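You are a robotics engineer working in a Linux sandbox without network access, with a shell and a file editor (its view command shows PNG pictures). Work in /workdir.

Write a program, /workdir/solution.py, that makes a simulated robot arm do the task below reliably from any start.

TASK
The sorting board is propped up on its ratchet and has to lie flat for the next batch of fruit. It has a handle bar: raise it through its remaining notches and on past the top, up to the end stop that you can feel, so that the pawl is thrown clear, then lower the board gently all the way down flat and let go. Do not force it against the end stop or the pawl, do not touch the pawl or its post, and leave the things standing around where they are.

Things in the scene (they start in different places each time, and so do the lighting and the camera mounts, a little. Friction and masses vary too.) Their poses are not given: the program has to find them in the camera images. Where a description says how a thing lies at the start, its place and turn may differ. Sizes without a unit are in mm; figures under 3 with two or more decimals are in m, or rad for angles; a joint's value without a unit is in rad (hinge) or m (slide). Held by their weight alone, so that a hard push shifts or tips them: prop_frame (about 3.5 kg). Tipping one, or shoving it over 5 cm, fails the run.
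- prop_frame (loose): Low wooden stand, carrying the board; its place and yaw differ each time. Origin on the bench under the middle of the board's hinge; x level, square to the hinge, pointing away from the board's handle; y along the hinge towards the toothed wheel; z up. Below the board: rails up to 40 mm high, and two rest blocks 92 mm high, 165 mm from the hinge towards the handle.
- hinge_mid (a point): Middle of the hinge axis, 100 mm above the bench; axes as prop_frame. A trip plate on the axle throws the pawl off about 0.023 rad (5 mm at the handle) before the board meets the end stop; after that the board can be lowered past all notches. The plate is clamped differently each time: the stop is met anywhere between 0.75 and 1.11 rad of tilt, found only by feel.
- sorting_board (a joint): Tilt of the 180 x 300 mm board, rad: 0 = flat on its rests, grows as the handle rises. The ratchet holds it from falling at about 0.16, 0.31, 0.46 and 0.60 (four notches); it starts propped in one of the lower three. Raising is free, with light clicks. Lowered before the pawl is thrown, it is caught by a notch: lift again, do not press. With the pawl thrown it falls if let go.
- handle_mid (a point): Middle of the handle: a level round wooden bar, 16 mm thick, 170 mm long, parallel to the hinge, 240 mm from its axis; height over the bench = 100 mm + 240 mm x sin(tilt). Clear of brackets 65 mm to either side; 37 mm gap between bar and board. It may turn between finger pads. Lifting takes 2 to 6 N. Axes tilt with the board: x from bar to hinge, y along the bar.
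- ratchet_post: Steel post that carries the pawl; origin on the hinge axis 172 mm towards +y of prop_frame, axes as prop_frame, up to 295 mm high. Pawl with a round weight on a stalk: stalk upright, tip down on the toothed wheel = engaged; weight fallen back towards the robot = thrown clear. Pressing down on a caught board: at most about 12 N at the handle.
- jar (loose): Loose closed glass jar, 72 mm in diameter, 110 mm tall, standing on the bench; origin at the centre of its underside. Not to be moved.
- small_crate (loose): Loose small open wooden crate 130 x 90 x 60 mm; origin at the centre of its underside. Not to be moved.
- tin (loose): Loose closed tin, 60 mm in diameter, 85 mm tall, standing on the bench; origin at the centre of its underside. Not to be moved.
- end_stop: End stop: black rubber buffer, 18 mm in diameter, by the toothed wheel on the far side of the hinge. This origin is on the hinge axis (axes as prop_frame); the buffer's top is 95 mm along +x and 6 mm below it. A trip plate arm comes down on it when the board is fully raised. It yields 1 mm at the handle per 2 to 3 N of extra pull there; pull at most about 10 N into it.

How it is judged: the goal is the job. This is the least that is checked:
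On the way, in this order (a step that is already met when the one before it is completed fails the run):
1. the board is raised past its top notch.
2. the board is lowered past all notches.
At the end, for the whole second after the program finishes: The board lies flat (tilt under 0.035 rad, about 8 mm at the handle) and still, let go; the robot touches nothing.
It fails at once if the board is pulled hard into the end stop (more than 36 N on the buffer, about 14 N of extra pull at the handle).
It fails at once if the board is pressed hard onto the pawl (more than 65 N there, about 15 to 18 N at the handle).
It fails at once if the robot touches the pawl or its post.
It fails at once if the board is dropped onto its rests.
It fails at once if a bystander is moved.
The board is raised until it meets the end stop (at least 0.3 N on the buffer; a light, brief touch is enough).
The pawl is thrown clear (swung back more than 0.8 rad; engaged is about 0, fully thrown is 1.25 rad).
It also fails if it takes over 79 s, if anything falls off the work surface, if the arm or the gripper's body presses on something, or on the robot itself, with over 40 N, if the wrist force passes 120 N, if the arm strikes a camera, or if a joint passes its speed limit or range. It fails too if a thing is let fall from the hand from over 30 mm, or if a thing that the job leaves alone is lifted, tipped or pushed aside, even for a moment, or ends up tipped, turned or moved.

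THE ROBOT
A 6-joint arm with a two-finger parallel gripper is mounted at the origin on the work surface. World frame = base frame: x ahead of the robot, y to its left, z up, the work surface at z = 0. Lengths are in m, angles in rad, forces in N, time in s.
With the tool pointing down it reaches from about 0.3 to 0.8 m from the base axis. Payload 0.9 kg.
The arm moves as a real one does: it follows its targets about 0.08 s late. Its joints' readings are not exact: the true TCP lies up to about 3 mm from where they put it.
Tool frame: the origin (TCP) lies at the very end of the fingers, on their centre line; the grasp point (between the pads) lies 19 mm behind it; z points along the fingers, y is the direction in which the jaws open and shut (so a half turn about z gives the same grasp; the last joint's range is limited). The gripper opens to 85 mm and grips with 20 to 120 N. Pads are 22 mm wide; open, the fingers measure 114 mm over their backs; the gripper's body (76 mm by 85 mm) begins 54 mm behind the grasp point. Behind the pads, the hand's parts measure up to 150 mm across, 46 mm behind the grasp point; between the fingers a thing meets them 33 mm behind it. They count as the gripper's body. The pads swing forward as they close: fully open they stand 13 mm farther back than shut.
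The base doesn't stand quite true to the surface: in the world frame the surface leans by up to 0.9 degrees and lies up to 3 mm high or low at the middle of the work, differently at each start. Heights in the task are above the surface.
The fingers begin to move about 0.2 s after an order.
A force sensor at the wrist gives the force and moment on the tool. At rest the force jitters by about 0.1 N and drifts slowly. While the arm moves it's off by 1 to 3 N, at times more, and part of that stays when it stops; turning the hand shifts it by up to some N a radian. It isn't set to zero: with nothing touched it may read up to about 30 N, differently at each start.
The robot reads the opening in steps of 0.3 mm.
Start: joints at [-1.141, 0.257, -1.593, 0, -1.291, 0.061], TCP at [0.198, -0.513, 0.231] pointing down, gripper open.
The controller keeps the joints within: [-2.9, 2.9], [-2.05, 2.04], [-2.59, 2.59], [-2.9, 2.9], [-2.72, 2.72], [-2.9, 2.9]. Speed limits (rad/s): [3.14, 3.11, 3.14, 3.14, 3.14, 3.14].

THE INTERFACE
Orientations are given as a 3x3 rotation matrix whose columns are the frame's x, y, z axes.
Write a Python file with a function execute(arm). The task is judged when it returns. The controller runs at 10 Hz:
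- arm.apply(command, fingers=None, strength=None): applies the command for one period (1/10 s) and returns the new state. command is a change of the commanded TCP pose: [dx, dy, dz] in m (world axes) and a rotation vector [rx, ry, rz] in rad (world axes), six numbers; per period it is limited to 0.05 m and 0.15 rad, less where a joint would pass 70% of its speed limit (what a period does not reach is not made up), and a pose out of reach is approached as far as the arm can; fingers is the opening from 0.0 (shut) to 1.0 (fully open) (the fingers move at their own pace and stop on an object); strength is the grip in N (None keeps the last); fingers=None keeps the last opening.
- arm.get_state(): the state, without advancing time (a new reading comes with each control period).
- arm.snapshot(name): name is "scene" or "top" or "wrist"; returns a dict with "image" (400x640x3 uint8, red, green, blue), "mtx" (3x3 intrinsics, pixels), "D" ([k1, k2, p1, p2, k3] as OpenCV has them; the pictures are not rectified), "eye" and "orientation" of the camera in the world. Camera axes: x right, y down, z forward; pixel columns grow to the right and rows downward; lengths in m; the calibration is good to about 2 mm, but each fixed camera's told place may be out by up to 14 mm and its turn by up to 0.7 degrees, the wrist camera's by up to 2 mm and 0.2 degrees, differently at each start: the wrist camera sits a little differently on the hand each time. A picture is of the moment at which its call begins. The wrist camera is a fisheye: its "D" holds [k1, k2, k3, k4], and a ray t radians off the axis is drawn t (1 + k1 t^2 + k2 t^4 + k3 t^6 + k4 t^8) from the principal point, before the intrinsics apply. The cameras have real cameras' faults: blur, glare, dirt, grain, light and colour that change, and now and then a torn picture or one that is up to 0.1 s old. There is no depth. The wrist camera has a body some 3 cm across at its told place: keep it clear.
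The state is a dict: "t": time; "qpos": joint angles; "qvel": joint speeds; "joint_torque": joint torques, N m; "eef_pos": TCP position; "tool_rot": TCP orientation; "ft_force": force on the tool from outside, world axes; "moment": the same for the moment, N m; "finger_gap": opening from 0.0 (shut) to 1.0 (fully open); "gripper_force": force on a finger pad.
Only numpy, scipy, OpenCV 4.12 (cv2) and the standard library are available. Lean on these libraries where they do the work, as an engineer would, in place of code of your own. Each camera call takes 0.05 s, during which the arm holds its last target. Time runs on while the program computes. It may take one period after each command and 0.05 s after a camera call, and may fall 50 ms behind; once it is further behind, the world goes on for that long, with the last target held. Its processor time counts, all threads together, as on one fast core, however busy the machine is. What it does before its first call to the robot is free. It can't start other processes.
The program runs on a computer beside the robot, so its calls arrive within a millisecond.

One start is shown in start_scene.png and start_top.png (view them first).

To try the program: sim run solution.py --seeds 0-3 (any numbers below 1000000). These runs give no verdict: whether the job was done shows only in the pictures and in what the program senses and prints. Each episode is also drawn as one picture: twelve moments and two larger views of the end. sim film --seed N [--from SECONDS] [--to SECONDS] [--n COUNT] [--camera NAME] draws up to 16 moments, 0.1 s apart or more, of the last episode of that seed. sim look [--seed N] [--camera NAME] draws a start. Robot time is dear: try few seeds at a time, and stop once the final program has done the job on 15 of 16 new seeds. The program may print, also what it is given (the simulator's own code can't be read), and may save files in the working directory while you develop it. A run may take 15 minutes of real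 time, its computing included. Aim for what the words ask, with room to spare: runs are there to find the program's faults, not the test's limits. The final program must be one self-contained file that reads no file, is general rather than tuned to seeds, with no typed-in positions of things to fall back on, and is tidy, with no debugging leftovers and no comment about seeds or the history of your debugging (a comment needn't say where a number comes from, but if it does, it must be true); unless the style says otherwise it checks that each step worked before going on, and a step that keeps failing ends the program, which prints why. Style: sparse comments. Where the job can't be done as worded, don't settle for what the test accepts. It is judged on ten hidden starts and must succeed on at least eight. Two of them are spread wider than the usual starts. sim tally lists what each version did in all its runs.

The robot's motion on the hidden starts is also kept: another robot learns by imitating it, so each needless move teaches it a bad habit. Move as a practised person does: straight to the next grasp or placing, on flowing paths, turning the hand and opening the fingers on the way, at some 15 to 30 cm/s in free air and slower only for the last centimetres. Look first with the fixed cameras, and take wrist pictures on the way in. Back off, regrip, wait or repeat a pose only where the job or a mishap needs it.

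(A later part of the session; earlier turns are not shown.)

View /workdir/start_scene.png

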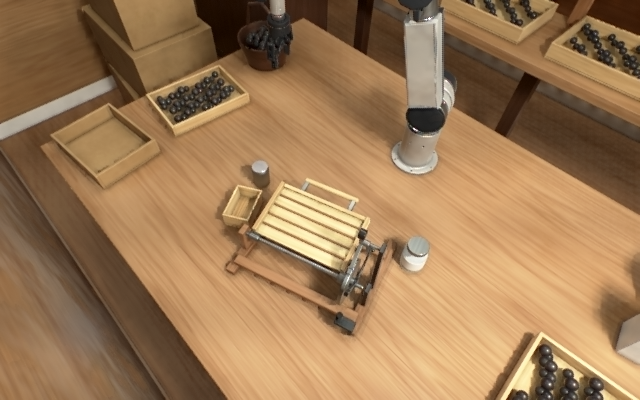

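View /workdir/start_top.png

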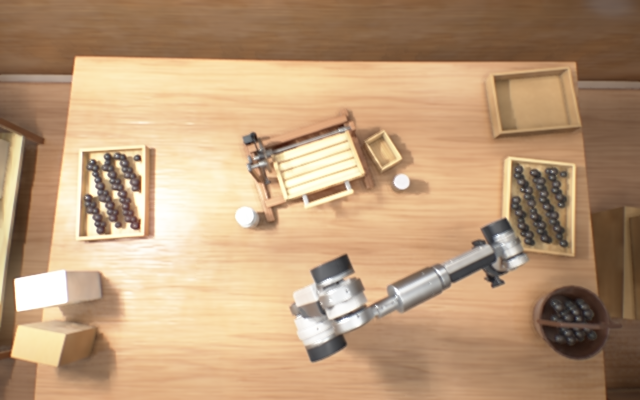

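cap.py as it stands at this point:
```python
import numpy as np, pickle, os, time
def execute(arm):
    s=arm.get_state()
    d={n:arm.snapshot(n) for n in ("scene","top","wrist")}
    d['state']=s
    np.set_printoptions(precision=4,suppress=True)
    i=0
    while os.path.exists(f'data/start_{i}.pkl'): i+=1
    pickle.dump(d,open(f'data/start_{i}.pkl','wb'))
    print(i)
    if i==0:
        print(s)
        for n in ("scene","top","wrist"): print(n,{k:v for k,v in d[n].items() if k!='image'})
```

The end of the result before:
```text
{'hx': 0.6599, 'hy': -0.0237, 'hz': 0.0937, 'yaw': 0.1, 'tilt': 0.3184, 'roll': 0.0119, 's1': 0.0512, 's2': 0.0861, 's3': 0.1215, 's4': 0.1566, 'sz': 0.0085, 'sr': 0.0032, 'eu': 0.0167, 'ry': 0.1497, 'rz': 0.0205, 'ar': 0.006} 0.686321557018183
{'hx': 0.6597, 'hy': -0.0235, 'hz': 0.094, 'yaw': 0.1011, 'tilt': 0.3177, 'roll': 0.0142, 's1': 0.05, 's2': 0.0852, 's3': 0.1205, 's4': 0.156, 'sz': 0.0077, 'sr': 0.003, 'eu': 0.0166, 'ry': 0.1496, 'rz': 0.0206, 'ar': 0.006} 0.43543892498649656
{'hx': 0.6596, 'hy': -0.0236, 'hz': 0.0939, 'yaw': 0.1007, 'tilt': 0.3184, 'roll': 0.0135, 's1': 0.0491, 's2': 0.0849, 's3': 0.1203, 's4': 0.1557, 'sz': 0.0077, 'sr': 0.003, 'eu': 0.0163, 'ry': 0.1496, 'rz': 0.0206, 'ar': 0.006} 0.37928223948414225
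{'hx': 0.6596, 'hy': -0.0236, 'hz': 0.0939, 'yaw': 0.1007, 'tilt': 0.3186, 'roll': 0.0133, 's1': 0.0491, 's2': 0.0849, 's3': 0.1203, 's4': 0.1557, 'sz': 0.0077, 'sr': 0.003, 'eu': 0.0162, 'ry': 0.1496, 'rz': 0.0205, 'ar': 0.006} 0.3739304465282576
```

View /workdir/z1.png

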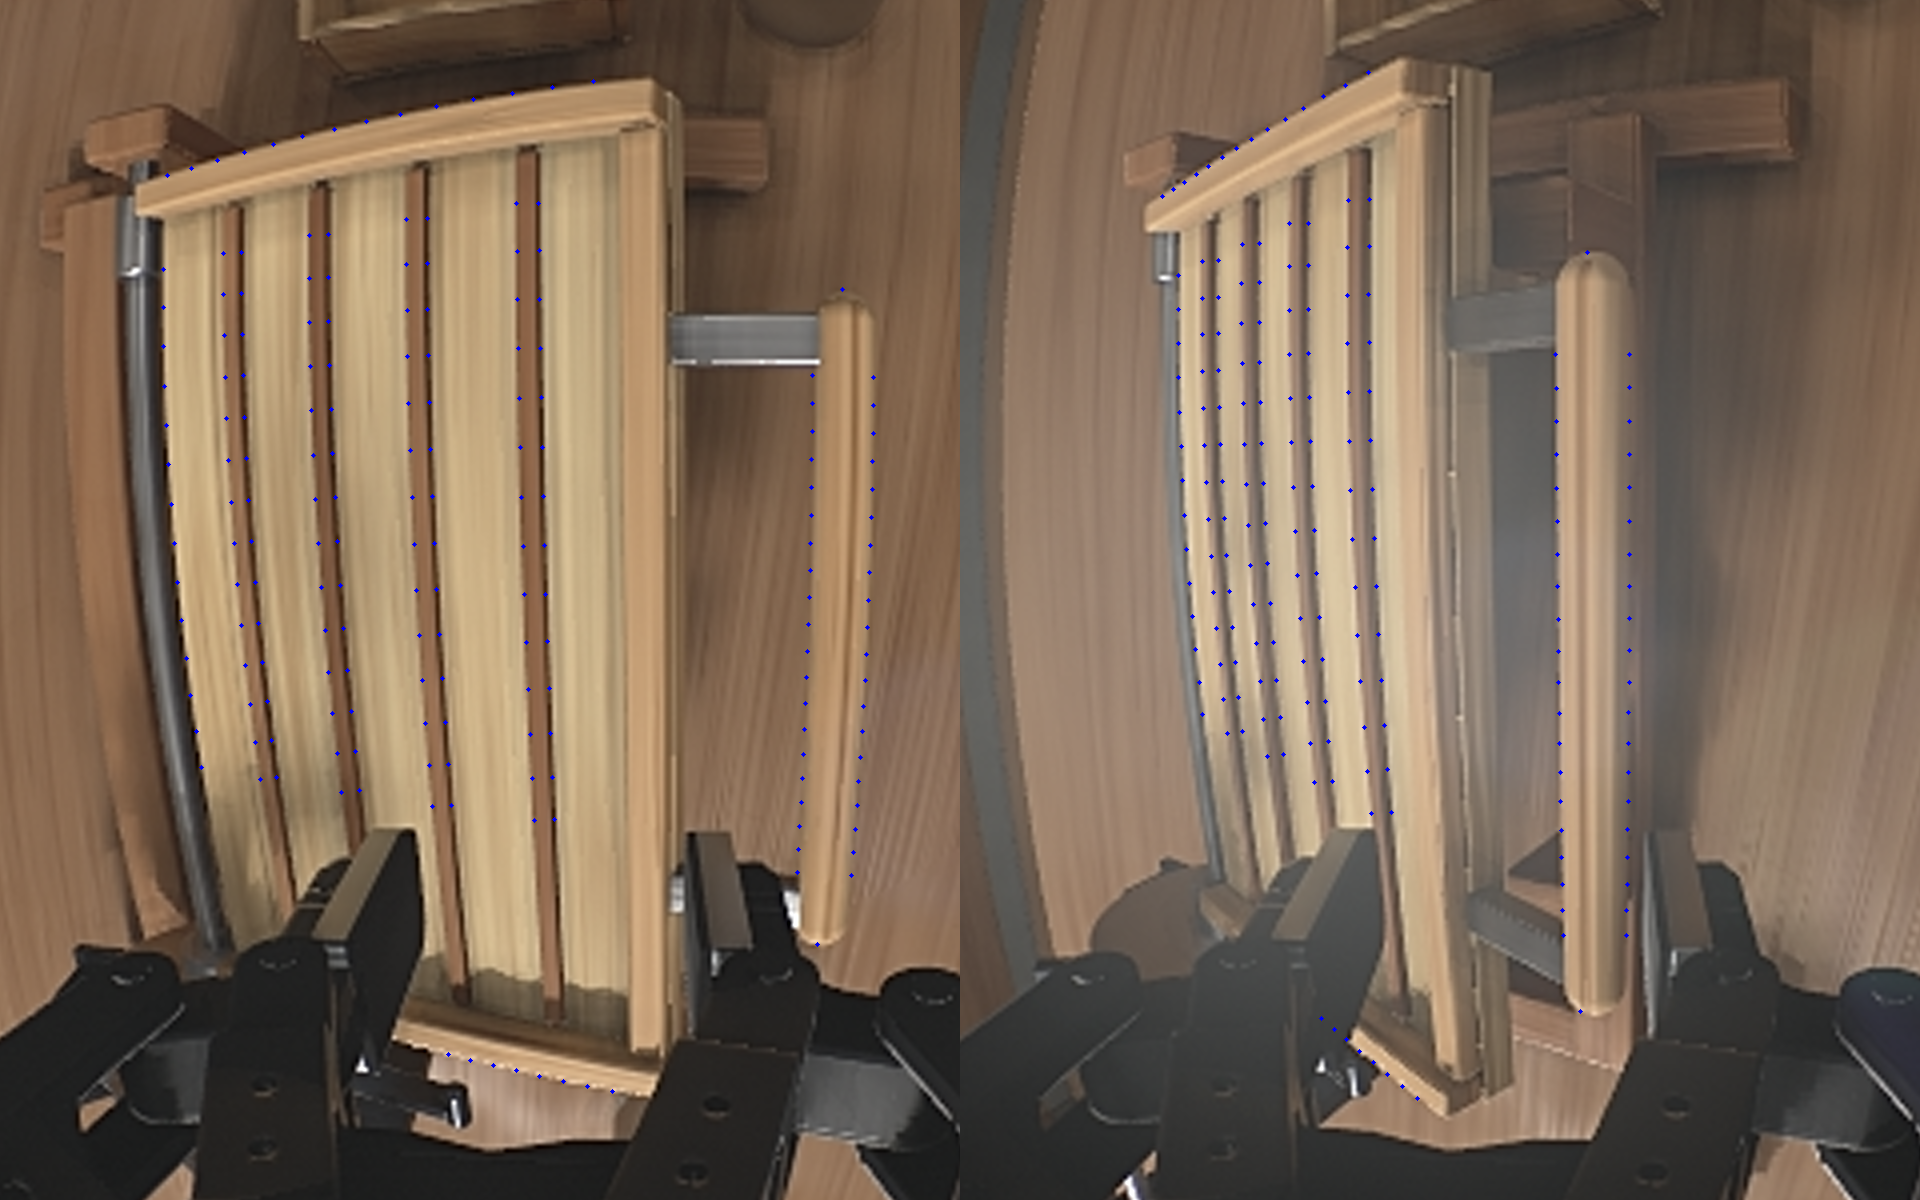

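```bash
cd /workdir; cat > vis.py <<'E'
"""Lift the ratcheted sorting board to its end stop, then lay it flat."""
import cv2
import numpy as np
from scipy.optimize import least_squares
from scipy.spatial.transform import Rotation

# A board pose is (hinge x, y, z, yaw, tilt, roll).
HINGE_HEIGHT = 0.100
RADIUS = 0.240
START_TILTS = (0.16, 0.31, 0.46)


class Failure(Exception):
    pass


def board_rot(pose):
    return Rotation.from_euler("ZXY", [pose[3], pose[5], pose[4]]).as_matrix()


def handle_of(pose):
    return pose[:3] - RADIUS * board_rot(pose)[:, 0]


def edge_model():
    """Rows: point, edge direction, bright-to-dark direction, radius of rounded parts."""
    ex, ey = np.eye(3)[:2]
    rows = []
    across = np.linspace(-0.12, 0.12, 13)
    for side in (1, -1):
        for x in (-0.0493, -0.0849, -0.1203, -0.1557):  # dark strips
            rows += [[x, y, 0.0077, *ey, *side * ex, -0.003] for y in across]
        rows += [[-RADIUS, y, 0, *ey, *side * ex, 0.008] for y in np.linspace(-0.07, 0.07, 20)]
        rows += [[-RADIUS + x, side * 0.085, 0, *ex, *side * ey, 0.008] for x in (-0.002, 0, 0.002)]
        rows += [[-x, side * 0.1496, 0.0205, *ex, *side * ey, 0] for x in np.linspace(0.03, 0.185, 20)]
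    rows += [[-0.016, y, 0.008, *ey, *ex, 0] for y in np.linspace(-0.12, 0.12, 25)]
    return np.array(rows)


EDGES = edge_model()


def outline(pose, eye):
    """World points of the edges as seen from eye, and their bright-to-dark normals."""
    rot = board_rot(pose)
    points, along, dark = (EDGES[:, i:i + 3] @ rot.T for i in (0, 3, 6))
    points = points + pose[:3]
    normals = np.cross(along, points - eye)
    normals *= (np.sign((normals * dark).sum(1)) / np.linalg.norm(normals, axis=1))[:, None]
    return points + EDGES[:, 9:] * normals, normals


def sample(image, pixels):
    return cv2.remap(image, pixels.astype(np.float32), None, cv2.INTER_LINEAR)


def slopes(grey, blur):
    """Image gradient, squashed by the local contrast so that lighting matters little."""
    grey = cv2.GaussianBlur(grey, (0, 0), blur)
    grad = np.dstack([cv2.Sobel(grey, cv2.CV_32F, 1, 0), cv2.Sobel(grey, cv2.CV_32F, 0, 1)]) / 8
    size = cv2.magnitude(grad[..., 0], grad[..., 1])
    return grad / (size + cv2.blur(size, (31, 31)) + 0.5)[..., None]


class View:
    def __init__(self, shot):
        self.eye, self.rot = np.array(shot["eye"]), np.array(shot["orientation"])
        self.mtx, self.dist = np.array(shot["mtx"]), np.array(shot["D"])
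        self.grey = shot["image"].astype(np.float32) @ np.float32([0.15, 0.6, 0.25])

    def project(self, points):
        q = (points - self.eye) @ self.rot
        r = np.hypot(q[..., 0], q[..., 1]) + 1e-12
        fisheye = len(self.dist) == 4
        t = np.arctan2(r, q[..., 2]) if fisheye else r / q[..., 2]
        radial = self.dist if fisheye else self.dist[[0, 1, 4]]
        scale = t * np.polyval([*radial[::-1], 1], t * t) / r
        return q[..., :2] * scale[..., None] * np.diag(self.mtx)[:2] + self.mtx[:2, 2]

    def edges(self, pose):
        points, normals = outline(pose, self.eye)
        pixels = self.project(points)
        along = self.project(points + 1e-4 * EDGES[:, 3:6] @ board_rot(pose).T) - pixels
        across = along[:, ::-1] * [1, -1]
        towards = self.project(points + 1e-4 * normals) - pixels
        across *= (np.sign((across * towards).sum(1)) / np.linalg.norm(across, axis=1))[:, None]
        return points, pixels, across

    def match(self, pose, reach, grad):
        """Best level shift of pose within reach: (score, shifted pose)."""
        points, _, across = self.edges(pose)
        steps = np.linspace(-reach, reach, 17)
        shifts = np.stack(np.meshgrid(steps, steps, [0.0]), -1).reshape(-1, 3)
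        scores = -(sample(grad, self.project(points + shifts[:, None])) * across).sum(2).mean(1)
        return scores.max(), pose + np.r_[shifts[scores.argmax()], 0, 0, 0]


def search_bench(views):
    """Rough board pose from the fixed cameras: edge correlation over place and yaw."""
    cell, height, half = 0.004, 0.14, 55
    xs, ys = np.arange(0.0, 1.1, cell), np.arange(-0.65, 0.65, cell)
    plane = np.stack(np.meshgrid(xs, ys, [height]), -1)[:, :, 0]
    maps = [slopes(sample(v.grey, v.project(plane)), 0.7) for v in views]
    middle = plane.mean((0, 1))
    best = (-1, None)
    for yaw in np.arange(-1.1, 1.11, 0.05):
        offset = 0.12 * np.array([np.cos(yaw), np.sin(yaw)])
        pose = np.r_[middle[:2] + offset, HINGE_HEIGHT, yaw, START_TILTS[1], 0]
        dark = EDGES[:, 6:9] @ board_rot(pose * [1, 1, 1, 1, 0, 0]).T
        scores = []
        for view, grad in zip(views, maps):
            rays = outline(pose, view.eye)[0] - view.eye
            flat = view.eye + rays * (height - view.eye[2]) / rays[:, 2:]
            col, row = np.round((flat - middle)[:, :2] / cell).astype(int).T + half
            kernel = np.zeros((2 * half + 1, 2 * half + 1, 2), np.float32)
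            np.add.at(kernel, (row, col), -dark[:, :2] / len(EDGES))
            scores.append(cv2.matchTemplate(grad, kernel, cv2.TM_CCORR))
        # The cameras' calibrations may disagree by a few centimetres.
        spread = [cv2.dilate(s, np.ones((17, 17), np.uint8)) for s in scores]
        total = np.maximum(scores[0] + spread[1], scores[1] + spread[0])
        row, col = np.unravel_index(total.argmax(), total.shape)
        if total.max() > best[0]:
            best = (total.max(), np.r_[plane[row + half, col + half, :2] + offset, pose[2:]])
    return best[1]


def fit_edges(view, pose, widths, prior):
    """Refine pose on the nearest image edges: (pose, share of edges that agree)."""
    grey = cv2.GaussianBlur(view.grey, (0, 0), 0.7)
    for width in widths:
        _, pixels, across = view.edges(pose)
        steps = np.arange(-width - 0.5, width + 0.51, 0.25)
        profile = sample(grey, pixels[:, None] + across[:, None] * steps[:, None])
        drop = profile[:, :-4] - profile[:, 4:]
        peak = drop.argmax(1)
        found = (peak > 0) & (peak < drop.shape[1] - 1) & (drop.max(1) > 1.5)
        target = pixels + across * steps[peak + 2, None]

        def misses(p):
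            return ((view.project(outline(p, view.eye)[0]) - target) * across).sum(1)[found]

        pose = least_squares(lambda p: np.r_[misses(p), prior(p)], pose, loss="cauchy",
                             f_scale=0.6, x_scale=0.01, max_nfev=5).x
    return pose, (np.abs(misses(pose)) < 0.8).sum() / len(EDGES)


def match_tilts(view, pose, reach, blur):
    grad = slopes(view.grey, blur)
    centre = handle_of(pose) + pose[:3]
    results = []
    for tilt in START_TILTS:
        trial = np.r_[pose[:2], HINGE_HEIGHT, pose[3], tilt, 0]
        trial[:2] += (centre - handle_of(trial) - trial[:3])[:2] / 2
        results.append(view.match(trial, reach, grad))
    return results


def locate_fixed(views):
    rough = search_bench(views)
    fits = []
    for view in views:
        grad = slopes(view.grey, 0.7)
        row = []
        for _, pose in match_tilts(view, rough, 0.04, 0.9):
            pose, _ = fit_edges(view, pose, (2, 1.5), lambda p, q=pose: (p - q) * [0, 0, 1e3, 0, 1e3, 1e3])
            _, pixels, across = view.edges(pose)
            row.append([-(sample(grad, pixels[None]) * across).sum(2).mean(), *pose])
        fits.append(row)
    fits = np.array(fits)
    fits = fits[:, fits[..., 0].sum(0).argmax()]
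    return fits
E
cat > t1.py <<'E'
from vis import *
import pickle,time
np.set_printoptions(precision=3,suppress=True,linewidth=160)
cv2.setNumThreads(1)
L=[]
for i in range(16):
    d=pickle.load(open(f'data/start_{i}.pkl','rb'));V=[View(d[n]) for n in('scene','top')]
    t=time.process_time();f=locate_fixed(V);print(i,round(time.process_time()-t,2),f[0],f[1],(f[0]-f[1])[[1,2,4]],handle_of(f[:,1:].mean(0)))
    for v,n,ff in zip(V,('scene','top'),f):
        u=v.edges(ff[1:])[1];c=u.mean(0).astype(int)-[70,60]
        im=cv2.resize(d[n]['image'][c[1]:c[1]+120,c[0]:c[0]+140,::-1],None,fx=2,fy=2,interpolation=cv2.INTER_CUBIC)
        for p in ((u-c+.5)*2).astype(int): 
            if 0<=p[0]<280 and 0<=p[1]<240: im[p[1],p[0]]=(255,0,0)
        L.append(im)
L+=[L[0]*0]*4
cv2.imwrite('z1.png',np.vstack([np.hstack(L[i:i+6]) for i in range(0,36,6)]))
E
OMP_NUM_THREADS=1 python3 t1.py
```

View /workdir/z1.png

```text
0 0.74 [ 0.571  0.666 -0.024  0.116  0.067  0.46  -0.   ] [ 0.583  0.67  -0.036  0.1    0.048  0.46  -0.   ] [-0.005  0.013  0.019] [ 0.453 -0.042  0.214]
1 0.75 [ 0.627  0.703 -0.053  0.089  0.178  0.16   0.   ] [ 0.584  0.681 -0.035  0.1    0.169  0.16   0.   ] [ 0.023 -0.018  0.009] [ 0.459 -0.085  0.133]
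2 0.75 [ 0.605  0.657  0.001  0.1    0.121  0.31  -0.   ] [ 0.594  0.671 -0.018  0.1    0.108  0.31  -0.   ] [-0.014  0.019  0.013] [ 0.437 -0.034  0.173]
3 0.78 [ 0.571  0.717 -0.097  0.1    0.164  0.16   0.   ] [ 0.582  0.709 -0.114  0.1    0.161  0.16  -0.   ] [0.008 0.017 0.003] [ 0.479 -0.144  0.138]
4 0.75 [ 0.487  0.629 -0.016  0.116 -0.206  0.31   0.   ] [ 0.583  0.626 -0.014  0.091 -0.215  0.31  -0.   ] [ 0.004 -0.002  0.009] [0.404 0.033 0.177]
5 0.78 [0.668 0.659 0.156 0.106 0.373 0.16  0.   ] [0.563 0.654 0.157 0.1   0.352 0.16  0.   ] [ 0.005 -0.001  0.021] [0.435 0.072 0.141]
6 0.74 [0.373 0.717 0.028 0.1   0.079 0.46  0.   ] [ 0.454  0.704  0.025  0.1    0.066  0.46  -0.   ] [0.012 0.004 0.013] [0.496 0.011 0.207]
7 0.76 [ 0.503  0.596 -0.014  0.1   -0.578  0.16   0.   ] [ 0.597  0.607 -0.024  0.119 -0.57   0.16   0.   ] [-0.011  0.01  -0.008] [0.403 0.11  0.148]
8 0.72 [ 0.492  0.654 -0.093  0.102 -0.307  0.46  -0.   ] [ 0.539  0.636 -0.098  0.1   -0.316  0.46  -0.   ] [0.018 0.006 0.009] [ 0.44  -0.03   0.208]
9 0.73 [0.641 0.65  0.057 0.1   0.637 0.31  0.   ] [ 0.506  0.666  0.05   0.1    0.629  0.31  -0.   ] [-0.016  0.007  0.009] [ 0.473 -0.082  0.173]
10 0.71 [ 0.517  0.66   0.03   0.1   -0.191  0.31   0.   ] [ 0.609  0.65   0.025  0.1   -0.196  0.31   0.   ] [0.009 0.006 0.005] [0.431 0.071 0.173]
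11 0.78 [ 0.554  0.675 -0.061  0.1   -0.218  0.16   0.   ] [ 0.509  0.657 -0.052  0.1   -0.225  0.16  -0.   ] [ 0.018 -0.009  0.007] [ 0.435 -0.005  0.138]
12 0.77 [ 0.631  0.633  0.146  0.091  0.105  0.31  -0.   ] [ 0.552  0.63   0.161  0.1    0.108  0.31  -0.   ] [ 0.003 -0.016 -0.003] [0.404 0.129 0.169]
13 0.75 [ 0.656  0.668  0.152  0.103  0.385  0.16  -0.   ] [0.563 0.693 0.163 0.1   0.381 0.16  0.   ] [-0.025 -0.011  0.004] [0.46  0.069 0.14 ]
14 0.74 [ 0.604  0.705  0.083  0.1    0.369  0.31  -0.   ] [ 0.565  0.703  0.08   0.1    0.375  0.31  -0.   ] [ 0.002  0.003 -0.006] [ 0.491 -0.001  0.173]
15 0.74 [ 0.61   0.666  0.145  0.081 -0.083  0.31   0.   ] [ 0.563  0.673  0.149  0.1   -0.081  0.31   0.   ] [-0.007 -0.004 -0.002] [0.442 0.165 0.164]
```

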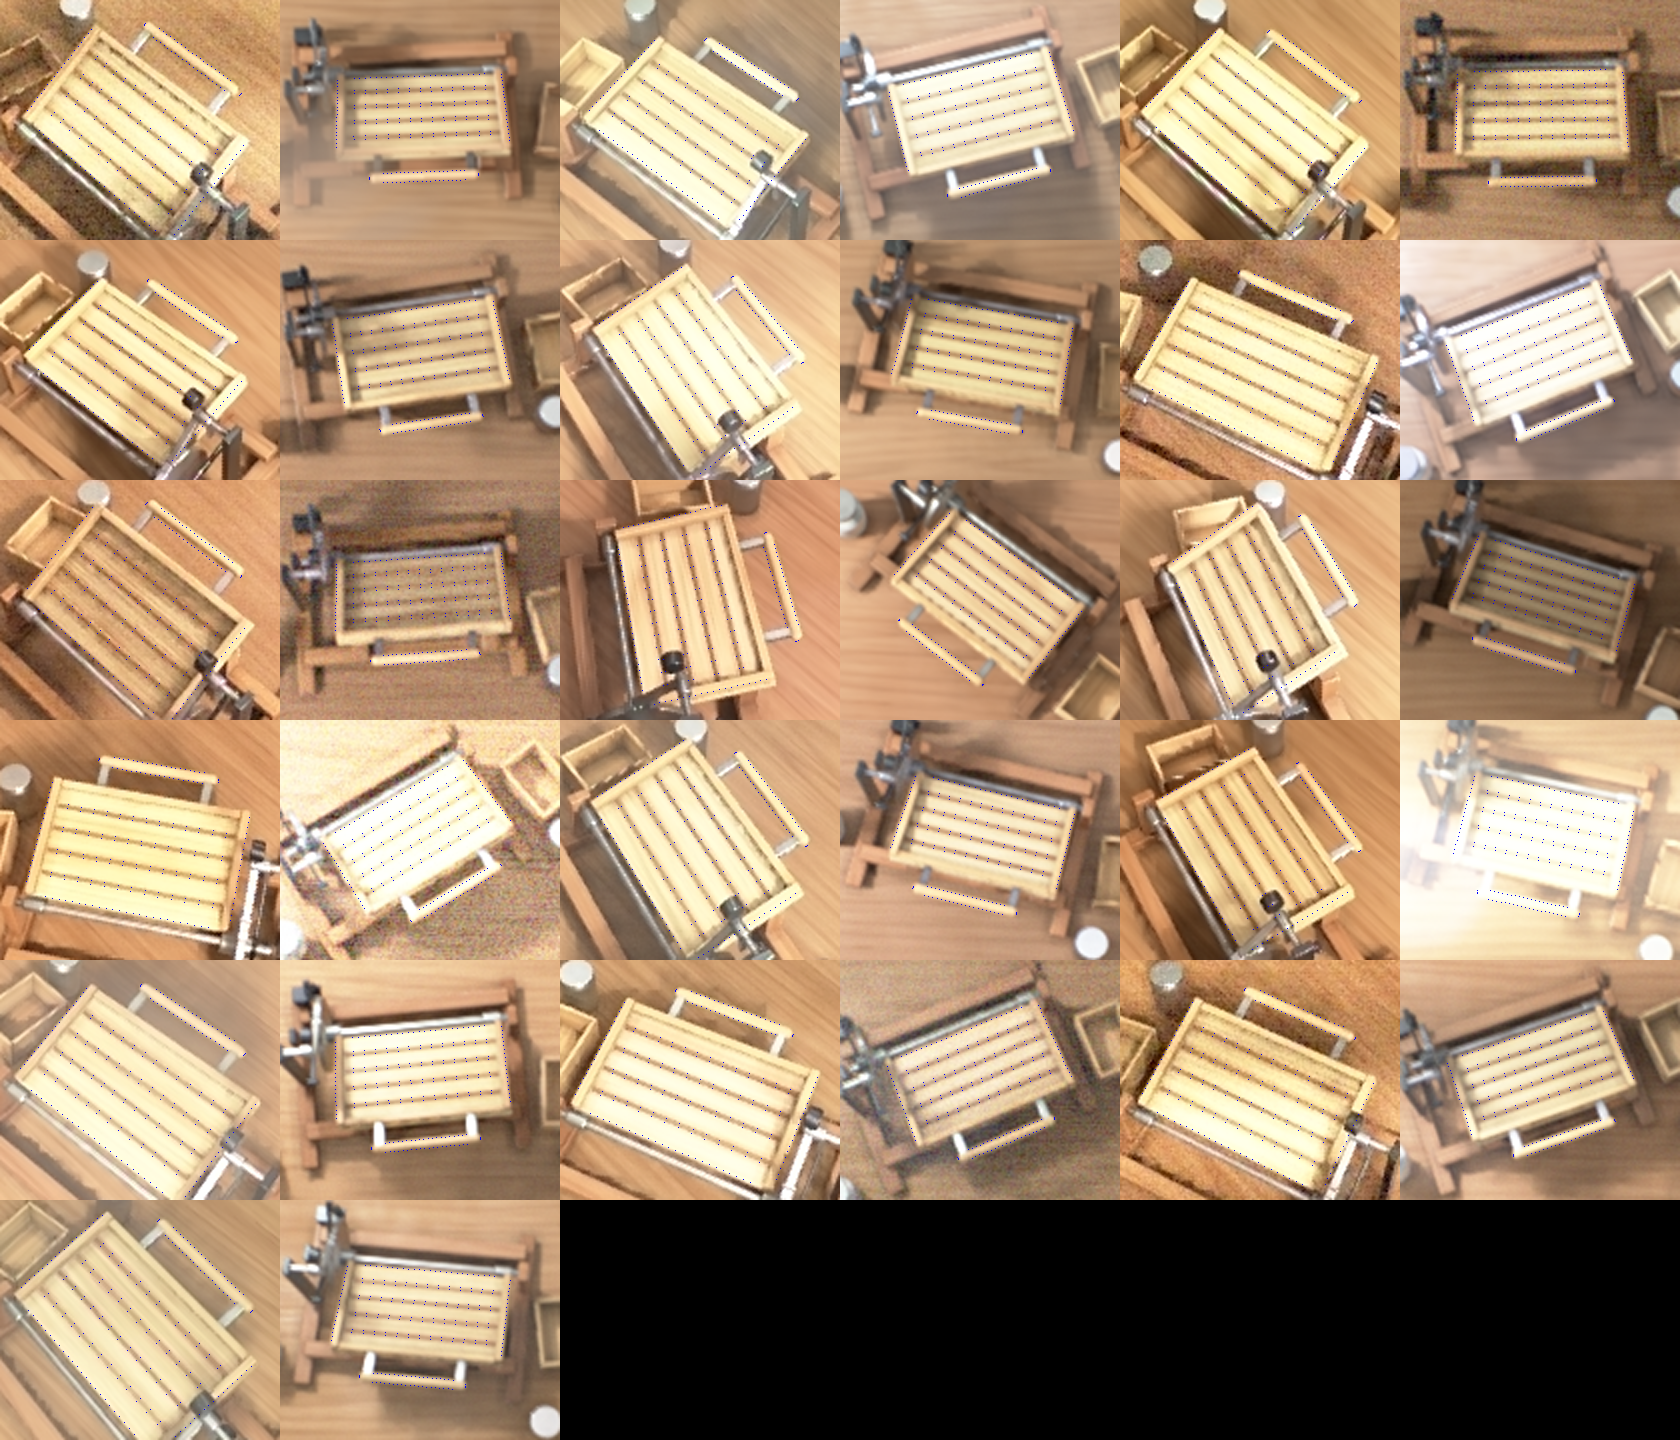

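```bash
cd /workdir; cat > ik.py <<'E'
import numpy as np,itertools
from scipy.spatial.transform import Rotation as Ro
from scipy.optimize import least_squares
np.set_printoptions(precision=2,suppress=True,linewidth=160)
Rz=lambda a:np.array([[np.cos(a),-np.sin(a),0],[np.sin(a),np.cos(a),0],[0,0,1]]);Ry=lambda a:np.array([[np.cos(a),0,np.sin(a)],[0,1,0],[-np.sin(a),0,np.cos(a)]])
def fk(q):
    A1=Rz(q[0]);A2=A1@Ry(q[1]);A3=A2@Ry(-q[2]);A4=A3@Rz(q[3]);A5=A4@Ry(-q[4])
    return np.array([0,0,.2706])+.0126*A1[:,1]+.4097*A2[:,2]+.4628*A3[:,2]-.0459*A4[:,1]+.3079*A5[:,2],A5@Rz(q[5]+np.pi)
def ik(p,R,q):
    def f(q):
        a,B=fk(q);return np.r_[a-p,.3*(B-R).ravel()]
    r=least_squares(f,q,method='lm');return r.x,np.abs(r.fun).max()
for p0,k in ((1.0,1),(1.1,1),(1.2,1),(1.2,.5),(1.2,0)):
    Q=[];bad=0
    for r,az,yaw in itertools.product((.35,.44,.53),(-.45,0,.45),(-.75,0,.75)):
        fx=np.array([np.cos(yaw),np.sin(yaw),0]);fy=np.array([-fx[1],fx[0],0]);H=np.array([r*np.cos(az),r*np.sin(az),.1])+.24*fx
        q=np.array([az,0,-1.8,0,-1.2,1.5])
        for t in (.3,0,.3,.6,.9,1.12):
            ph=p0+k*t;z=np.cos(ph)*fx-[0,0,np.sin(ph)];R=np.c_[-fy,np.cross(z,-fy),z]
            q,e=ik(H-.24*np.cos(t)*fx+[0,0,.24*np.sin(t)]+.017*z,R,q);Q.append(q)
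            if e>1e-4 or (np.abs(q)>[2.9,2.04,2.55,2.85,2.65,2.85]).any() or q[2]>-.4: bad+=1;print('  ',r,az,yaw,t,q,round(e,3))
    print(p0,k,np.min(Q,0),np.max(Q,0),bad)
E
python3 ik.py
```

```text
   0.35 -0.45 -0.75 0 [-0.14 -0.35 -2.73 -0.87 -0.42  2.93] 0.0
   0.35 -0.45 0 0 [-0.67 -0.3  -2.56  0.72 -0.53  0.34] 0.0
   0.35 0 -0.75 0 [ 0.49 -0.17 -2.61 -0.89 -0.72  3.51] 0.0
   0.35 0 0 0 [ 0.16 -0.4  -2.72 -0.33 -0.27  2.02] 0.0
   0.35 0.45 -0.75 0.3 [ 0.73 -0.19 -2.29 -0.31 -1.04  3.21] 0.0
   0.35 0.45 -0.75 0 [ 0.98  0.02 -2.43 -0.72 -0.94  3.81] 0.0
   0.35 0.45 -0.75 0.3 [ 0.73 -0.19 -2.29 -0.31 -1.04  3.21] 0.0
   0.35 0.45 0 0 [ 0.83 -0.3  -2.7  -0.93 -0.52  3.18] 0.0
   0.35 0.45 0.75 0 [ 0.35 -0.35 -2.6   0.55 -0.41  0.71] 0.0
   0.44 -0.45 -0.75 0 [-0.25 -0.07 -2.53 -1.01 -0.31  2.99] 0.0
   0.44 0 -0.75 0 [ 0.36  0.05 -2.41 -0.95 -0.64  3.45] 0.0
   0.44 0.45 -0.75 0.3 [ 0.67  0.04 -2.08 -0.32 -1.01  3.16] 0.0
   0.44 0.45 -0.75 0 [ 0.87  0.2  -2.22 -0.76 -0.91  3.72] 0.0
   0.44 0.45 -0.75 0.3 [ 0.67  0.04 -2.08 -0.32 -1.01  3.16] 0.0
   0.44 0.45 0 0 [ 0.71 -0.04 -2.5  -1.03 -0.42  3.19] 0.0
   0.53 -0.45 -0.75 0 [-0.29  0.14 -2.31 -0.96 -0.29  2.91] 0.0
   0.53 -0.45 -0.75 1.12 [-0.51  1.04 -0.33  0.16 -2.31  1.88] 0.0
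   0.53 0 -0.75 0 [ 0.29  0.24 -2.19 -0.93 -0.62  3.36] 0.0
   0.53 0 0 1.12 [ 0.04  1.11 -0.21  0.03 -2.37  1.63] 0.0
   0.53 0.45 -0.75 0.3 [ 0.63  0.25 -1.84 -0.31 -1.02  3.11] 0.0
   0.53 0.45 -0.75 0 [ 0.79  0.37 -2.   -0.75 -0.91  3.63] 0.0
   0.53 0.45 -0.75 0.3 [ 0.63  0.25 -1.84 -0.31 -1.02  3.11] 0.0
   0.53 0.45 0 0 [ 0.66  0.17 -2.28 -1.   -0.4   3.1 ] 0.0
   0.53 0.45 0.75 1.12 [ 0.6   1.04 -0.35 -0.11 -2.29  1.37] 0.0
1.0 1 [-0.85 -0.4  -2.73 -1.03 -2.37 -0.48] [ 0.98  1.11 -0.21  0.81 -0.18  3.81] 24
   0.35 -0.45 -0.75 0 [-0.16 -0.31 -2.65 -0.58 -0.48  2.63] 0.0
   0.35 0 -0.75 0 [ 0.42 -0.18 -2.56 -0.71 -0.7   3.28] 0.0
   0.35 0 0 0 [ 0.15 -0.35 -2.63 -0.18 -0.4   1.87] 0.0
   0.35 0.45 -0.75 0.3 [ 0.65 -0.18 -2.25 -0.19 -1.05  3.07] 0.0
   0.35 0.45 -0.75 0 [ 0.91 -0.02 -2.42 -0.62 -0.9   3.66] 0.0
   0.35 0.45 -0.75 0.3 [ 0.65 -0.18 -2.25 -0.19 -1.05  3.07] 0.0
   0.35 0.45 0 0 [ 0.79 -0.28 -2.63 -0.67 -0.55  2.9 ] 0.0
   0.35 0.45 0.75 0 [ 0.41 -0.31 -2.56  0.34 -0.47  0.97] 0.0
   0.44 0 -0.75 0 [ 0.32  0.05 -2.35 -0.73 -0.63  3.22] 0.0
   0.44 0.45 -0.75 0.3 [ 0.61  0.05 -2.04 -0.2  -1.02  3.03] 0.0
   0.44 0.45 -0.75 0 [ 0.81  0.17 -2.2  -0.64 -0.87  3.58] 0.0
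   0.44 0.45 -0.75 0.3 [ 0.61  0.05 -2.04 -0.2  -1.02  3.03] 0.0
   0.44 0.45 0 0 [ 0.7  -0.02 -2.42 -0.7  -0.47  2.85] 0.0
   0.53 -0.45 -0.75 1.12 [-0.52  1.25  0.02  0.24 -2.54  1.96] 0.003
   0.53 -0.45 0 1.12 [-0.25  1.12 -0.26 -0.22 -2.39  1.22] 0.0
   0.53 0 -0.75 0 [ 0.26  0.24 -2.13 -0.7  -0.63  3.12] 0.0
   0.53 0 0 1.12 [ 0.04  1.25  0.    0.04 -2.53  1.64] 0.01
   0.53 0.45 -0.75 0.3 [ 0.58  0.26 -1.8  -0.19 -1.05  3.  ] 0.0
   0.53 0.45 -0.75 0 [ 0.75  0.35 -1.97 -0.62 -0.89  3.49] 0.0
   0.53 0.45 -0.75 0.3 [ 0.58  0.26 -1.8  -0.19 -1.05  3.  ] 0.0
   0.53 0.45 0 1.12 [ 0.32  1.12 -0.21  0.29 -2.41  2.05] 0.0
   0.53 0.45 0.75 1.12 [ 0.6   1.25 -0.02 -0.15 -2.51  1.33] 0.003
1.1 1 [-0.76 -0.35 -2.65 -0.73 -2.54 -0.32] [ 0.91  1.25  0.02  0.63 -0.33  3.66] 22
   0.35 -0.45 -0.75 0 [-0.2  -0.27 -2.56 -0.36 -0.55  2.4 ] 0.0
   0.35 0 -0.75 0 [ 0.35 -0.17 -2.5  -0.52 -0.7   3.06] 0.0
   0.35 0 0 0 [ 0.14 -0.29 -2.55 -0.1  -0.51  1.78] 0.0
   0.35 0.45 -0.75 0.3 [ 0.57 -0.16 -2.22 -0.08 -1.07  2.93] 0.0
   0.35 0.45 -0.75 0 [ 0.84 -0.05 -2.4  -0.5  -0.87  3.5 ] 0.0
   0.35 0.45 -0.75 0.3 [ 0.57 -0.16 -2.22 -0.08 -1.07  2.93] 0.0
   0.35 0.45 0 0 [ 0.74 -0.24 -2.55 -0.45 -0.6   2.65] 0.0
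   0.44 0 -0.75 0 [ 0.27  0.06 -2.29 -0.53 -0.66  2.99] 0.0
   0.44 0.45 -0.75 0.3 [ 0.55  0.07 -2.   -0.08 -1.05  2.91] 0.0
   0.44 0.45 -0.75 0 [ 0.76  0.16 -2.18 -0.5  -0.85  3.42] 0.0
   0.44 0.45 -0.75 0.3 [ 0.55  0.07 -2.   -0.08 -1.05  2.91] 0.0
   0.53 -0.45 -0.75 1.12 [-0.53  1.27  0.03  0.3  -2.6   1.99] 0.014
   0.53 -0.45 0 1.12 [-0.24  1.27 -0.03 -0.3  -2.55  1.14] 0.007
   0.53 0 -0.75 0 [ 0.22  0.25 -2.06 -0.5  -0.67  2.91] 0.0
   0.53 0 0 1.12 [ 0.04  1.27  0.01  0.05 -2.6   1.64] 0.024
   0.53 0.45 -0.75 0.3 [ 0.53  0.27 -1.76 -0.08 -1.09  2.89] 0.0
   0.53 0.45 -0.75 0 [ 0.7   0.34 -1.94 -0.49 -0.88  3.34] 0.0
   0.53 0.45 -0.75 0.3 [ 0.53  0.27 -1.76 -0.08 -1.09  2.89] 0.0
   0.53 0.45 0 1.12 [ 0.31  1.27  0.04  0.41 -2.59  2.16] 0.007
   0.53 0.45 0.75 1.12 [ 0.61  1.27 -0.02 -0.19 -2.57  1.3 ] 0.014
1.2 1 [-0.67 -0.29 -2.56 -0.53 -2.6  -0.15] [ 0.84  1.27  0.04  0.56 -0.46  3.5 ] 20
   0.35 -0.45 -0.75 0 [-0.2  -0.27 -2.56 -0.36 -0.55  2.4 ] 0.0
   0.35 0 -0.75 0 [ 0.35 -0.17 -2.5  -0.52 -0.7   3.06] 0.0
   0.35 0 0 0 [ 0.14 -0.29 -2.55 -0.1  -0.51  1.78] 0.0
   0.35 0.45 -0.75 0.3 [ 0.69 -0.18 -2.27 -0.25 -1.04  3.14] 0.0
   0.35 0.45 -0.75 0 [ 0.84 -0.05 -2.4  -0.5  -0.87  3.5 ] 0.0
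   0.35 0.45 -0.75 0.3 [ 0.69 -0.18 -2.27 -0.25 -1.04  3.14] 0.0
   0.35 0.45 0 0 [ 0.74 -0.24 -2.55 -0.45 -0.6   2.65] 0.0
   0.44 0 -0.75 0 [ 0.27  0.06 -2.29 -0.53 -0.66  2.99] 0.0
   0.44 0.45 -0.75 0.3 [ 0.64  0.04 -2.06 -0.26 -1.01  3.1 ] 0.0
   0.44 0.45 -0.75 0 [ 0.76  0.16 -2.18 -0.5  -0.85  3.42] 0.0
   0.44 0.45 -0.75 0.3 [ 0.64  0.04 -2.06 -0.26 -1.01  3.1 ] 0.0
   0.53 0 -0.75 0 [ 0.22  0.25 -2.06 -0.5  -0.67  2.91] 0.0
   0.53 0.45 -0.75 0.3 [ 0.61  0.25 -1.82 -0.25 -1.04  3.05] 0.0
   0.53 0.45 -0.75 0 [ 0.7   0.34 -1.94 -0.49 -0.88  3.34] 0.0
   0.53 0.45 -0.75 0.3 [ 0.61  0.25 -1.82 -0.25 -1.04  3.05] 0.0
1.2 0.5 [-0.67 -0.29 -2.56 -0.53 -1.79 -0.15] [ 0.84  0.68 -0.87  0.48 -0.46  3.5 ] 15
   0.35 -0.45 -0.75 0 [-0.2  -0.27 -2.56 -0.36 -0.55  2.4 ] 0.0
   0.35 0 -0.75 0.3 [ 0.33 -0.3  -2.41 -0.42 -0.9   2.89] 0.0
   0.35 0 -0.75 0 [ 0.35 -0.17 -2.5  -0.52 -0.7   3.06] 0.0
   0.35 0 -0.75 0.3 [ 0.33 -0.3  -2.41 -0.42 -0.9   2.89] 0.0
   0.35 0 0 0 [ 0.14 -0.29 -2.55 -0.1  -0.51  1.78] 0.0
   0.35 0.45 -0.75 0.3 [ 0.81 -0.18 -2.32 -0.43 -1.05  3.36] 0.0
   0.35 0.45 -0.75 0 [ 0.84 -0.05 -2.4  -0.5  -0.87  3.5 ] 0.0
   0.35 0.45 -0.75 0.3 [ 0.81 -0.18 -2.32 -0.43 -1.05  3.36] 0.0
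   0.35 0.45 -0.75 0.6 [ 0.72 -0.26 -2.22 -0.4  -1.17  3.2 ] 0.0
   0.35 0.45 -0.75 0.9 [ 0.58 -0.26 -2.1  -0.38 -1.23  3.01] 0.0
   0.35 0.45 -0.75 1.12 [ 0.46 -0.23 -2.02 -0.37 -1.24  2.88] 0.0
   0.35 0.45 0 0 [ 0.74 -0.24 -2.55 -0.45 -0.6   2.65] 0.0
   0.44 0 -0.75 0 [ 0.27  0.06 -2.29 -0.53 -0.66  2.99] 0.0
   0.44 0.45 -0.75 0.3 [ 0.73  0.04 -2.11 -0.44 -1.    3.3 ] 0.0
   0.44 0.45 -0.75 0 [ 0.76  0.16 -2.18 -0.5  -0.85  3.42] 0.0
   0.44 0.45 -0.75 0.3 [ 0.73  0.04 -2.11 -0.44 -1.    3.3 ] 0.0
   0.44 0.45 -0.75 0.6 [ 0.66 -0.02 -2.02 -0.41 -1.12  3.16] 0.0
   0.44 0.45 -0.75 0.9 [ 0.55 -0.03 -1.9  -0.39 -1.19  3.  ] 0.0
   0.44 0.45 -0.75 1.12 [ 0.45 -0.01 -1.82 -0.37 -1.22  2.88] 0.0
   0.53 0 -0.75 0 [ 0.22  0.25 -2.06 -0.5  -0.67  2.91] 0.0
   0.53 0.45 -0.75 0.3 [ 0.68  0.24 -1.88 -0.44 -1.01  3.24] 0.0
   0.53 0.45 -0.75 0 [ 0.7   0.34 -1.94 -0.49 -0.88  3.34] 0.0
   0.53 0.45 -0.75 0.3 [ 0.68  0.24 -1.88 -0.44 -1.01  3.24] 0.0
   0.53 0.45 -0.75 0.6 [ 0.62  0.19 -1.79 -0.41 -1.12  3.11] 0.0
   0.53 0.45 -0.75 0.9 [ 0.53  0.18 -1.67 -0.38 -1.2   2.98] 0.0
   0.53 0.45 -0.75 1.12 [ 0.45  0.21 -1.58 -0.37 -1.24  2.88] 0.0
1.2 0 [-0.67 -0.41 -2.56 -0.53 -1.26 -0.15] [ 0.84  0.34 -1.48  0.48 -0.46  3.5 ] 26
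```

```bash
cd /workdir; python3 - <<'E'
s=open('vis.py').read()
s=s[:s.index('def fit_edges')]
s+='''def fit_edges(view, pose, widths, prior):
    """Refine pose on the nearest image edges: (pose, share of edges that agree)."""
    grey = cv2.GaussianBlur(view.grey, (0, 0), 0.7)
    for width in widths:
        _, pixels, across = view.edges(pose)
        steps = np.arange(-width - 0.5, width + 0.51, 0.25)
        profile = sample(grey, pixels[:, None] + across[:, None] * steps[:, None])
        drop = profile[:, :-4] - profile[:, 4:]
        peak = drop.argmax(1)
        found = (peak > 0) & (peak < drop.shape[1] - 1) & (drop.max(1) > 1.5)
        target = pixels + across * steps[peak + 2, None]

        def misses(p):
            return ((view.project(outline(p, view.eye)[0]) - target) * across).sum(1)[found]

        def residuals(p):
            miss = misses(p)
            return np.r_[miss / np.hypot(1, miss / (0.5 * width)), prior(p)]

        pose = least_squares(residuals, pose, x_scale=0.01, max_nfev=4).x
    return pose, (np.abs(misses(pose)) < 0.8).sum() / len(EDGES)


def match_tilts(view, pose, reach, blur):
    grad = slopes(view.grey, blur)
    centre = handle_of(pose) + pose[:3]
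    results = []
    for tilt in START_TILTS:
        trial = np.r_[pose[:2], HINGE_HEIGHT, pose[3], tilt, 0]
        trial[:2] += (centre - handle_of(trial) - trial[:3])[:2] / 2
        results.append(view.match(trial, reach, grad))
    return results


def locate_fixed(arm):
    for _ in range(3):
        views = [View(arm.snapshot(name)) for name in ("scene", "top")]
        rough = search_bench(views)
        fits = np.zeros((len(views), len(START_TILTS), 7))
        for i, view in enumerate(views):
            grad = slopes(view.grey, 0.7)
            for j, (_, start) in enumerate(match_tilts(view, rough, 0.04, 0.9)):
                pose, _ = fit_edges(view, start, (2, 1.5), lambda p: (p - start) * [0, 0, 1e3, 0, 1e3, 1e3])
                _, pixels, across = view.edges(pose)
                fits[i, j] = -(sample(grad, pixels[None]) * across).sum(2).mean(), *pose
        fits = fits[:, fits[..., 0].sum(0).argmax()]
        fits = fits[fits[:, 0] > max(0.25, 0.6 * fits[:, 0].max())]
        if len(fits) and np.ptp(fits[:, 1:3], axis=0).max() < 0.06:
            return fits[:, 1:].mean(0)
    raise Failure("the board was not found in the fixed cameras' pictures")


def locate_wrist(view, pose, search):
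    if search:
        pose = max(match_tilts(view, pose, 0.032, 1.5), key=lambda m: m[0])[1]
    notch = min(START_TILTS, key=lambda t: abs(t - pose[4]))

    def prior(p):
        return (p[[2, 4, 5]] - [HINGE_HEIGHT, notch, 0]) * [200, 200, 200]

    return fit_edges(view, pose, (4, 2) if search else (6, 3, 2), prior)


# ---- motion ----

PERIOD = 0.1
GRASP_DEPTH = 0.017
OPEN = 0.46
GRIP = 40


def hand_pose(pose, lean, side):
    """TCP position and orientation that hold the bar; lean is the fingers' angle to the board."""
    board = board_rot(pose)
    z = board @ [np.cos(lean), 0, -np.sin(lean)]
    x = side * board[:, 1]
    return handle_of(pose) + GRASP_DEPTH * z, np.c_[x, np.cross(z, x), z]


def tilted(pose, tilt):
    return np.r_[pose[:4], tilt, pose[5]]


def joint_margin(pos, rot):
    """Least room (rad) to a joint limit, a straight elbow or a straight wrist."""
    upper, fore = 0.4097, 0.4628
    wrist = pos - 0.3079 * rot[:, 2] - [0, 0, 0.2706]
    bend = (wrist @ wrist - upper ** 2 - fore ** 2) / (2 * upper * fore)
    elbow = np.arccos(np.clip(bend, -1, 1))
    reach = np.hypot(*wrist[:2])
    pitch = np.arctan2(reach, wrist[2]) + np.arctan2(upper * np.sin(elbow), fore + upper * np.cos(elbow))
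    base = np.arctan2(wrist[1], wrist[0]) + 0.033 / reach
    forearm = Rotation.from_euler("ZY", [base, pitch]).as_matrix()
    _, flex, turn = Rotation.from_matrix(forearm.T @ rot * [-1, -1, 1]).as_euler("ZYZ")
    return min(2 * (2.59 - elbow), elbow - 0.4, flex - 0.3, 2.72 - flex, 2.9 - abs(turn))


def choose_grasp(pose):
    """Lean and side with room over the whole arc; the camera stays away from the pawl if it can."""
    def merit(grasp):
        room = min(joint_margin(*hand_pose(tilted(pose, t), *grasp)) for t in (0, 0.3, 0.6, 1.13))
        return min(room, 0.35) - 0.1 * abs(grasp[0] - 1.2) - 0.05 * grasp[1]

    return max(((lean, side) for lean in np.arange(0.9, 1.51, 0.05) for side in (-1, 1)), key=merit)


def smoothstep(u):
    u = np.clip(u, 0, 1)
    return u * u * (3 - 2 * u)


class Hand:
    """Keeps track of the commanded TCP pose."""

    def __init__(self, arm):
        self.arm = arm
        self.state = arm.get_state()
        self.pos, self.rot = np.array(self.state["eef_pos"]), np.array(self.state["tool_rot"])

    def step(self, pos=None, rot=None, fingers=None, strength=None):
        move = np.zeros(3) if pos is None else pos - self.pos
        turn = np.zeros(3) if rot is None else Rotation.from_matrix(rot @ self.rot.T).as_rotvec()
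        move = move / max(1, np.linalg.norm(move) / 0.045)
        turn = turn / max(1, np.linalg.norm(turn) / 0.14)
        self.state = self.arm.apply(np.r_[move, turn], fingers=fingers, strength=strength)
        self.pos = self.pos + move
        self.rot = Rotation.from_rotvec(turn).as_matrix() @ self.rot


def approach(hand, pose, grasp):
    """One curved reach onto the bar, corrected by wrist pictures; returns the board pose."""
    start_pos, start_rot = hand.pos, hand.rot
    goal, rot = hand_pose(pose, *grasp)
    lead = 0.05
    u = np.linspace(0, 1, 100)[:, None]
    entry = goal - lead * rot[:, 2]
    knots = (start_pos, start_pos + 0.3 * (entry - start_pos) + [0, 0, 0.05], entry - 0.13 * rot[:, 2], entry)
    path = sum(k * c * u ** i * (1 - u) ** (3 - i) for i, (k, c) in enumerate(zip(knots, (1, 3, 3, 1))))
    path = np.vstack([path, goal])
    along = np.r_[0, np.cumsum(np.linalg.norm(np.diff(path, axis=0), axis=1))]
    length = along[-1]
    turn = Rotation.from_matrix(rot @ start_rot.T).as_rotvec()
    aim, fits, view, tries = pose.copy(), [], None, 0
    done = speed = 0.0
    while length - done > 1e-4:
        left = length - done
        speed = min(speed + 0.06, 0.28, 0.035 + 1.1 * left)
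        done = min(length, done + speed * PERIOD)
        aim += 0.4 * (pose - aim)
        new_goal, new_rot = hand_pose(aim, *grasp)
        pos = np.array([np.interp(done, along, c) for c in path.T]) + new_goal - goal
        turned = Rotation.from_rotvec(turn * smoothstep(done / (length - 0.1))).as_matrix()
        hand.step(pos, new_rot @ rot.T @ turned @ start_rot, fingers=OPEN)
        if view is not None:
            fit, share = locate_wrist(view, pose, not fits)
            print(round(left, 3), fit.round(4), handle_of(fit).round(4), round(share, 2))
            if share > 0.4:
                fits.append(fit)
                pose = np.median(fits[-3:], axis=0)
            view = None
        elif 0.015 < left < 0.17:
            view = View(hand.arm.snapshot("wrist"))
    if len(fits) < 2:
        raise Failure("no")
    return pose


def execute(arm):
    cv2.setNumThreads(1)
    hand = Hand(arm)
    pose = locate_fixed(arm)
    grasp = choose_grasp(pose)
    print(pose.round(4), grasp)
    pose = approach(hand, pose, grasp)
    for _ in range(3):
        hand.step(*hand_pose(pose, *grasp))
    fit, share = locate_wrist(View(arm.snapshot("wrist")), pose, False)
    print('still', fit.round(4), handle_of(fit).round(4), share)
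    bias = np.array(hand.state["ft_force"])
    shift = np.zeros(3)
    tilt = pose[4]

    def move(speed, **kw):
        nonlocal tilt, shift
        tilt += speed * PERIOD / RADIUS
        p = tilted(pose, tilt)
        B = board_rot(p)
        f = (hand.state["ft_force"] - bias) @ B
        shift += B @ (f * [3e-5, 3e-5, 0])
        pos, rot = hand_pose(p, *grasp)
        hand.step(pos + shift, rot, **kw)
        f = (hand.state["ft_force"] - bias) @ B
        st = hand.state
        print(f"{st['t']:.2f} v{speed*1000:4.0f} tilt {tilt:.3f} f", f.round(2), 'sh', (shift @ B * 1000).round(1), 'err', ((st['eef_pos'] - hand.pos) @ B * 1000).round(2), round(st['finger_gap'] * 85, 1), round(st['gripper_force'], 1))
        return f[2]
    for g in (.3, .26, .23, .2, .17, .1, 0, 0, 0, 0):
        move(0, fingers=g, strength=GRIP)
    arm.snapshot('wrist')
    v = 0
    while tilt < .7:
        v = min(v + .02, .1, np.sqrt(.01 ** 2 + 2 * .12 * max(0, (.69 - tilt)) * RADIUS))
        move(v)
    F = []
    while tilt < 1.14:
        F.append(move(.01))
        if len(F) > 6 and F[-1] < np.median(F[-12:-3]) - 3.5:
            break
    arm.snapshot('wrist')
    v = 0
    while tilt > .64:
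        v = min(v + .02, .1, np.sqrt(.015 ** 2 + 2 * .12 * max(0, (tilt - .65)) * RADIUS))
        move(-v)
    while tilt > .56:
        if move(-.015) > 3: return
    v = .015
    while tilt > .04:
        v = min(v + .02, .1, np.sqrt(.01 ** 2 + 2 * .12 * max(0, (tilt - .05)) * RADIUS))
        move(-v)
    while tilt > -.04:
        if move(-.01) > 0: break
    for _ in range(3): move(0)
    arm.snapshot('wrist')
    for _ in range(6): move(0, fingers=OPEN)
    p0 = hand.pos
    for u in np.linspace(0, 1, 9): hand.step(p0 - .08 * smoothstep(u) * hand.rot[:, 2])
'''
open('v1.py','w').write(s)
E
cat > mkdev.py <<'E'
import sys
s=open(sys.argv[1]).read().replace('def execute(arm)','def _execute(arm)')
s+='''

class _Rec:
    def __init__(s,arm): s.arm=arm;s.log=[];s.pics=[]
    def get_state(s): return s.arm.get_state()
    def apply(s,c,fingers=None,strength=None):
        st=s.arm.apply(c,fingers=fingers,strength=strength);s.log.append(dict(st,cmd=np.array(c),fingers=fingers));return st
    def snapshot(s,n):
        p=s.arm.snapshot(n);s.pics.append(dict(p,name=n,k=len(s.log)));return p
def execute(arm):
    import pickle,os
    np.set_printoptions(suppress=True,linewidth=160)
    r=_Rec(arm)
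    try: _execute(r)
    finally:
        i=0
        while os.path.exists(f'data/run_{i}.pkl'): i+=1
        pickle.dump((r.log,r.pics),open(f'data/run_{i}.pkl','wb'));print('saved',i)
'''
open('dev.py','w').write(s)
E
cat > t2.py <<'E'
from v1 import *
exec(open('ik.py').read().split('for p0,k')[0])
for pose in ([.66,0,.1,0,0,0],[.6,-.02,.1,-.58,0,0],[.58,0,.1,0,0,0],[.76,0,.1,0,0,0],[.62,.2,.1,-.6,0,0],[.65,.05,.1,.7,0,0],[.55,-.1,.1,-.7,0,0]):
    pose=np.array(pose);g=choose_grasp(pose);q=np.array([0,0,-1.8,0,-1.2,-1.5*g[1]])
    print(pose,g)
    for t in (.3,0,.6,1.13):
        h=hand_pose(tilted(pose,t),*g);q,e=ik(*h,q);print('   ',q,round(e,4),round(joint_margin(*h),2))
E
python3 t2.py
```

```text
[0.66 0.   0.1  0.   0.   0.  ] (np.float64(1.3000000000000003), -1)
    [ 0.08  0.07 -1.99  0.   -1.11  1.65] 0.0 0.81
    [ 0.1  -0.03 -2.31 -0.05 -0.59  1.7 ] 0.0 0.3
    [ 0.06  0.29 -1.61  0.02 -1.57  1.63] 0.0 1.15
    [ 0.04  0.88 -0.74  0.05 -2.38  1.63] 0.0 0.34
[ 0.6  -0.02  0.1  -0.58  0.    0.  ] (np.float64(1.5000000000000004), -1)
    [ 0.22  0.15 -1.9   0.17 -1.25  2.3 ] 0.0 0.6
    [ 0.39  0.09 -2.16 -0.08 -0.85  2.59] 0.0 0.31
    [ 0.07  0.32 -1.61  0.31 -1.65  2.18] 0.0 0.73
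    [-0.11  0.76 -0.99  0.57 -2.31  2.23] 0.0 0.46
[0.58 0.   0.1  0.   0.   0.  ] (np.float64(1.4500000000000006), -1)
    [ 0.08 -0.01 -2.08  0.02 -1.25  1.65] 0.0 0.95
    [ 0.11 -0.15 -2.39 -0.02 -0.78  1.69] 0.0 0.42
    [ 0.06  0.22 -1.75  0.03 -1.66  1.63] 0.0 1.06
    [ 0.05  0.73 -1.07  0.05 -2.36  1.63] 0.0 0.37
[0.76 0.   0.1  0.   0.   0.  ] (np.float64(1.0), -1)
    [ 0.07  0.12 -1.97 -0.03 -0.79  1.66] 0.0 0.49
    [ 0.09  0.1  -2.3  -0.27 -0.18  1.91] 0.0 -0.1
    [ 0.06  0.31 -1.55  0.   -1.31  1.63] 0.0 1.01
    [ 0.04  1.06 -0.3   0.03 -2.34  1.63] 0.0 -0.11
[ 0.62  0.2   0.1  -0.6   0.    0.  ] (np.float64(1.2000000000000002), 1)
    [ 0.75  0.29 -1.74 -0.08 -1.1  -0.18] 0.0 0.81
    [ 0.92  0.37 -1.9  -0.48 -0.91  0.25] 0.0 0.66
    [ 0.55  0.34 -1.51  0.21 -1.39 -0.47] 0.0 1.07
    [ 0.24  0.67 -0.98  0.59 -1.98 -0.63] 0.0 0.63
[0.65 0.05 0.1  0.7  0.   0.  ] (np.float64(1.2000000000000002), -1)
    [-0.17  0.15 -1.9   0.06 -1.05  0.67] 0.0 0.74
    [-0.35  0.17 -2.06  0.47 -0.77  0.2 ] 0.0 0.43
    [-0.    0.27 -1.64 -0.15 -1.41  0.9 ] 0.0 1.13
    [ 0.2   0.73 -0.99 -0.39 -2.09  0.99] 0.0 0.54
[ 0.55 -0.1   0.1  -0.7   0.    0.  ] (np.float64(1.5000000000000004), -1)
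    [ 0.09  0.05 -2.01  0.17 -1.25  2.29] 0.0 0.61
    [ 0.28 -0.01 -2.27 -0.08 -0.85  2.61] 0.0 0.3
    [-0.07  0.22 -1.73  0.3  -1.63  2.15] 0.0 0.75
    [-0.25  0.66 -1.16  0.52 -2.27  2.15] 0.0 0.5
```

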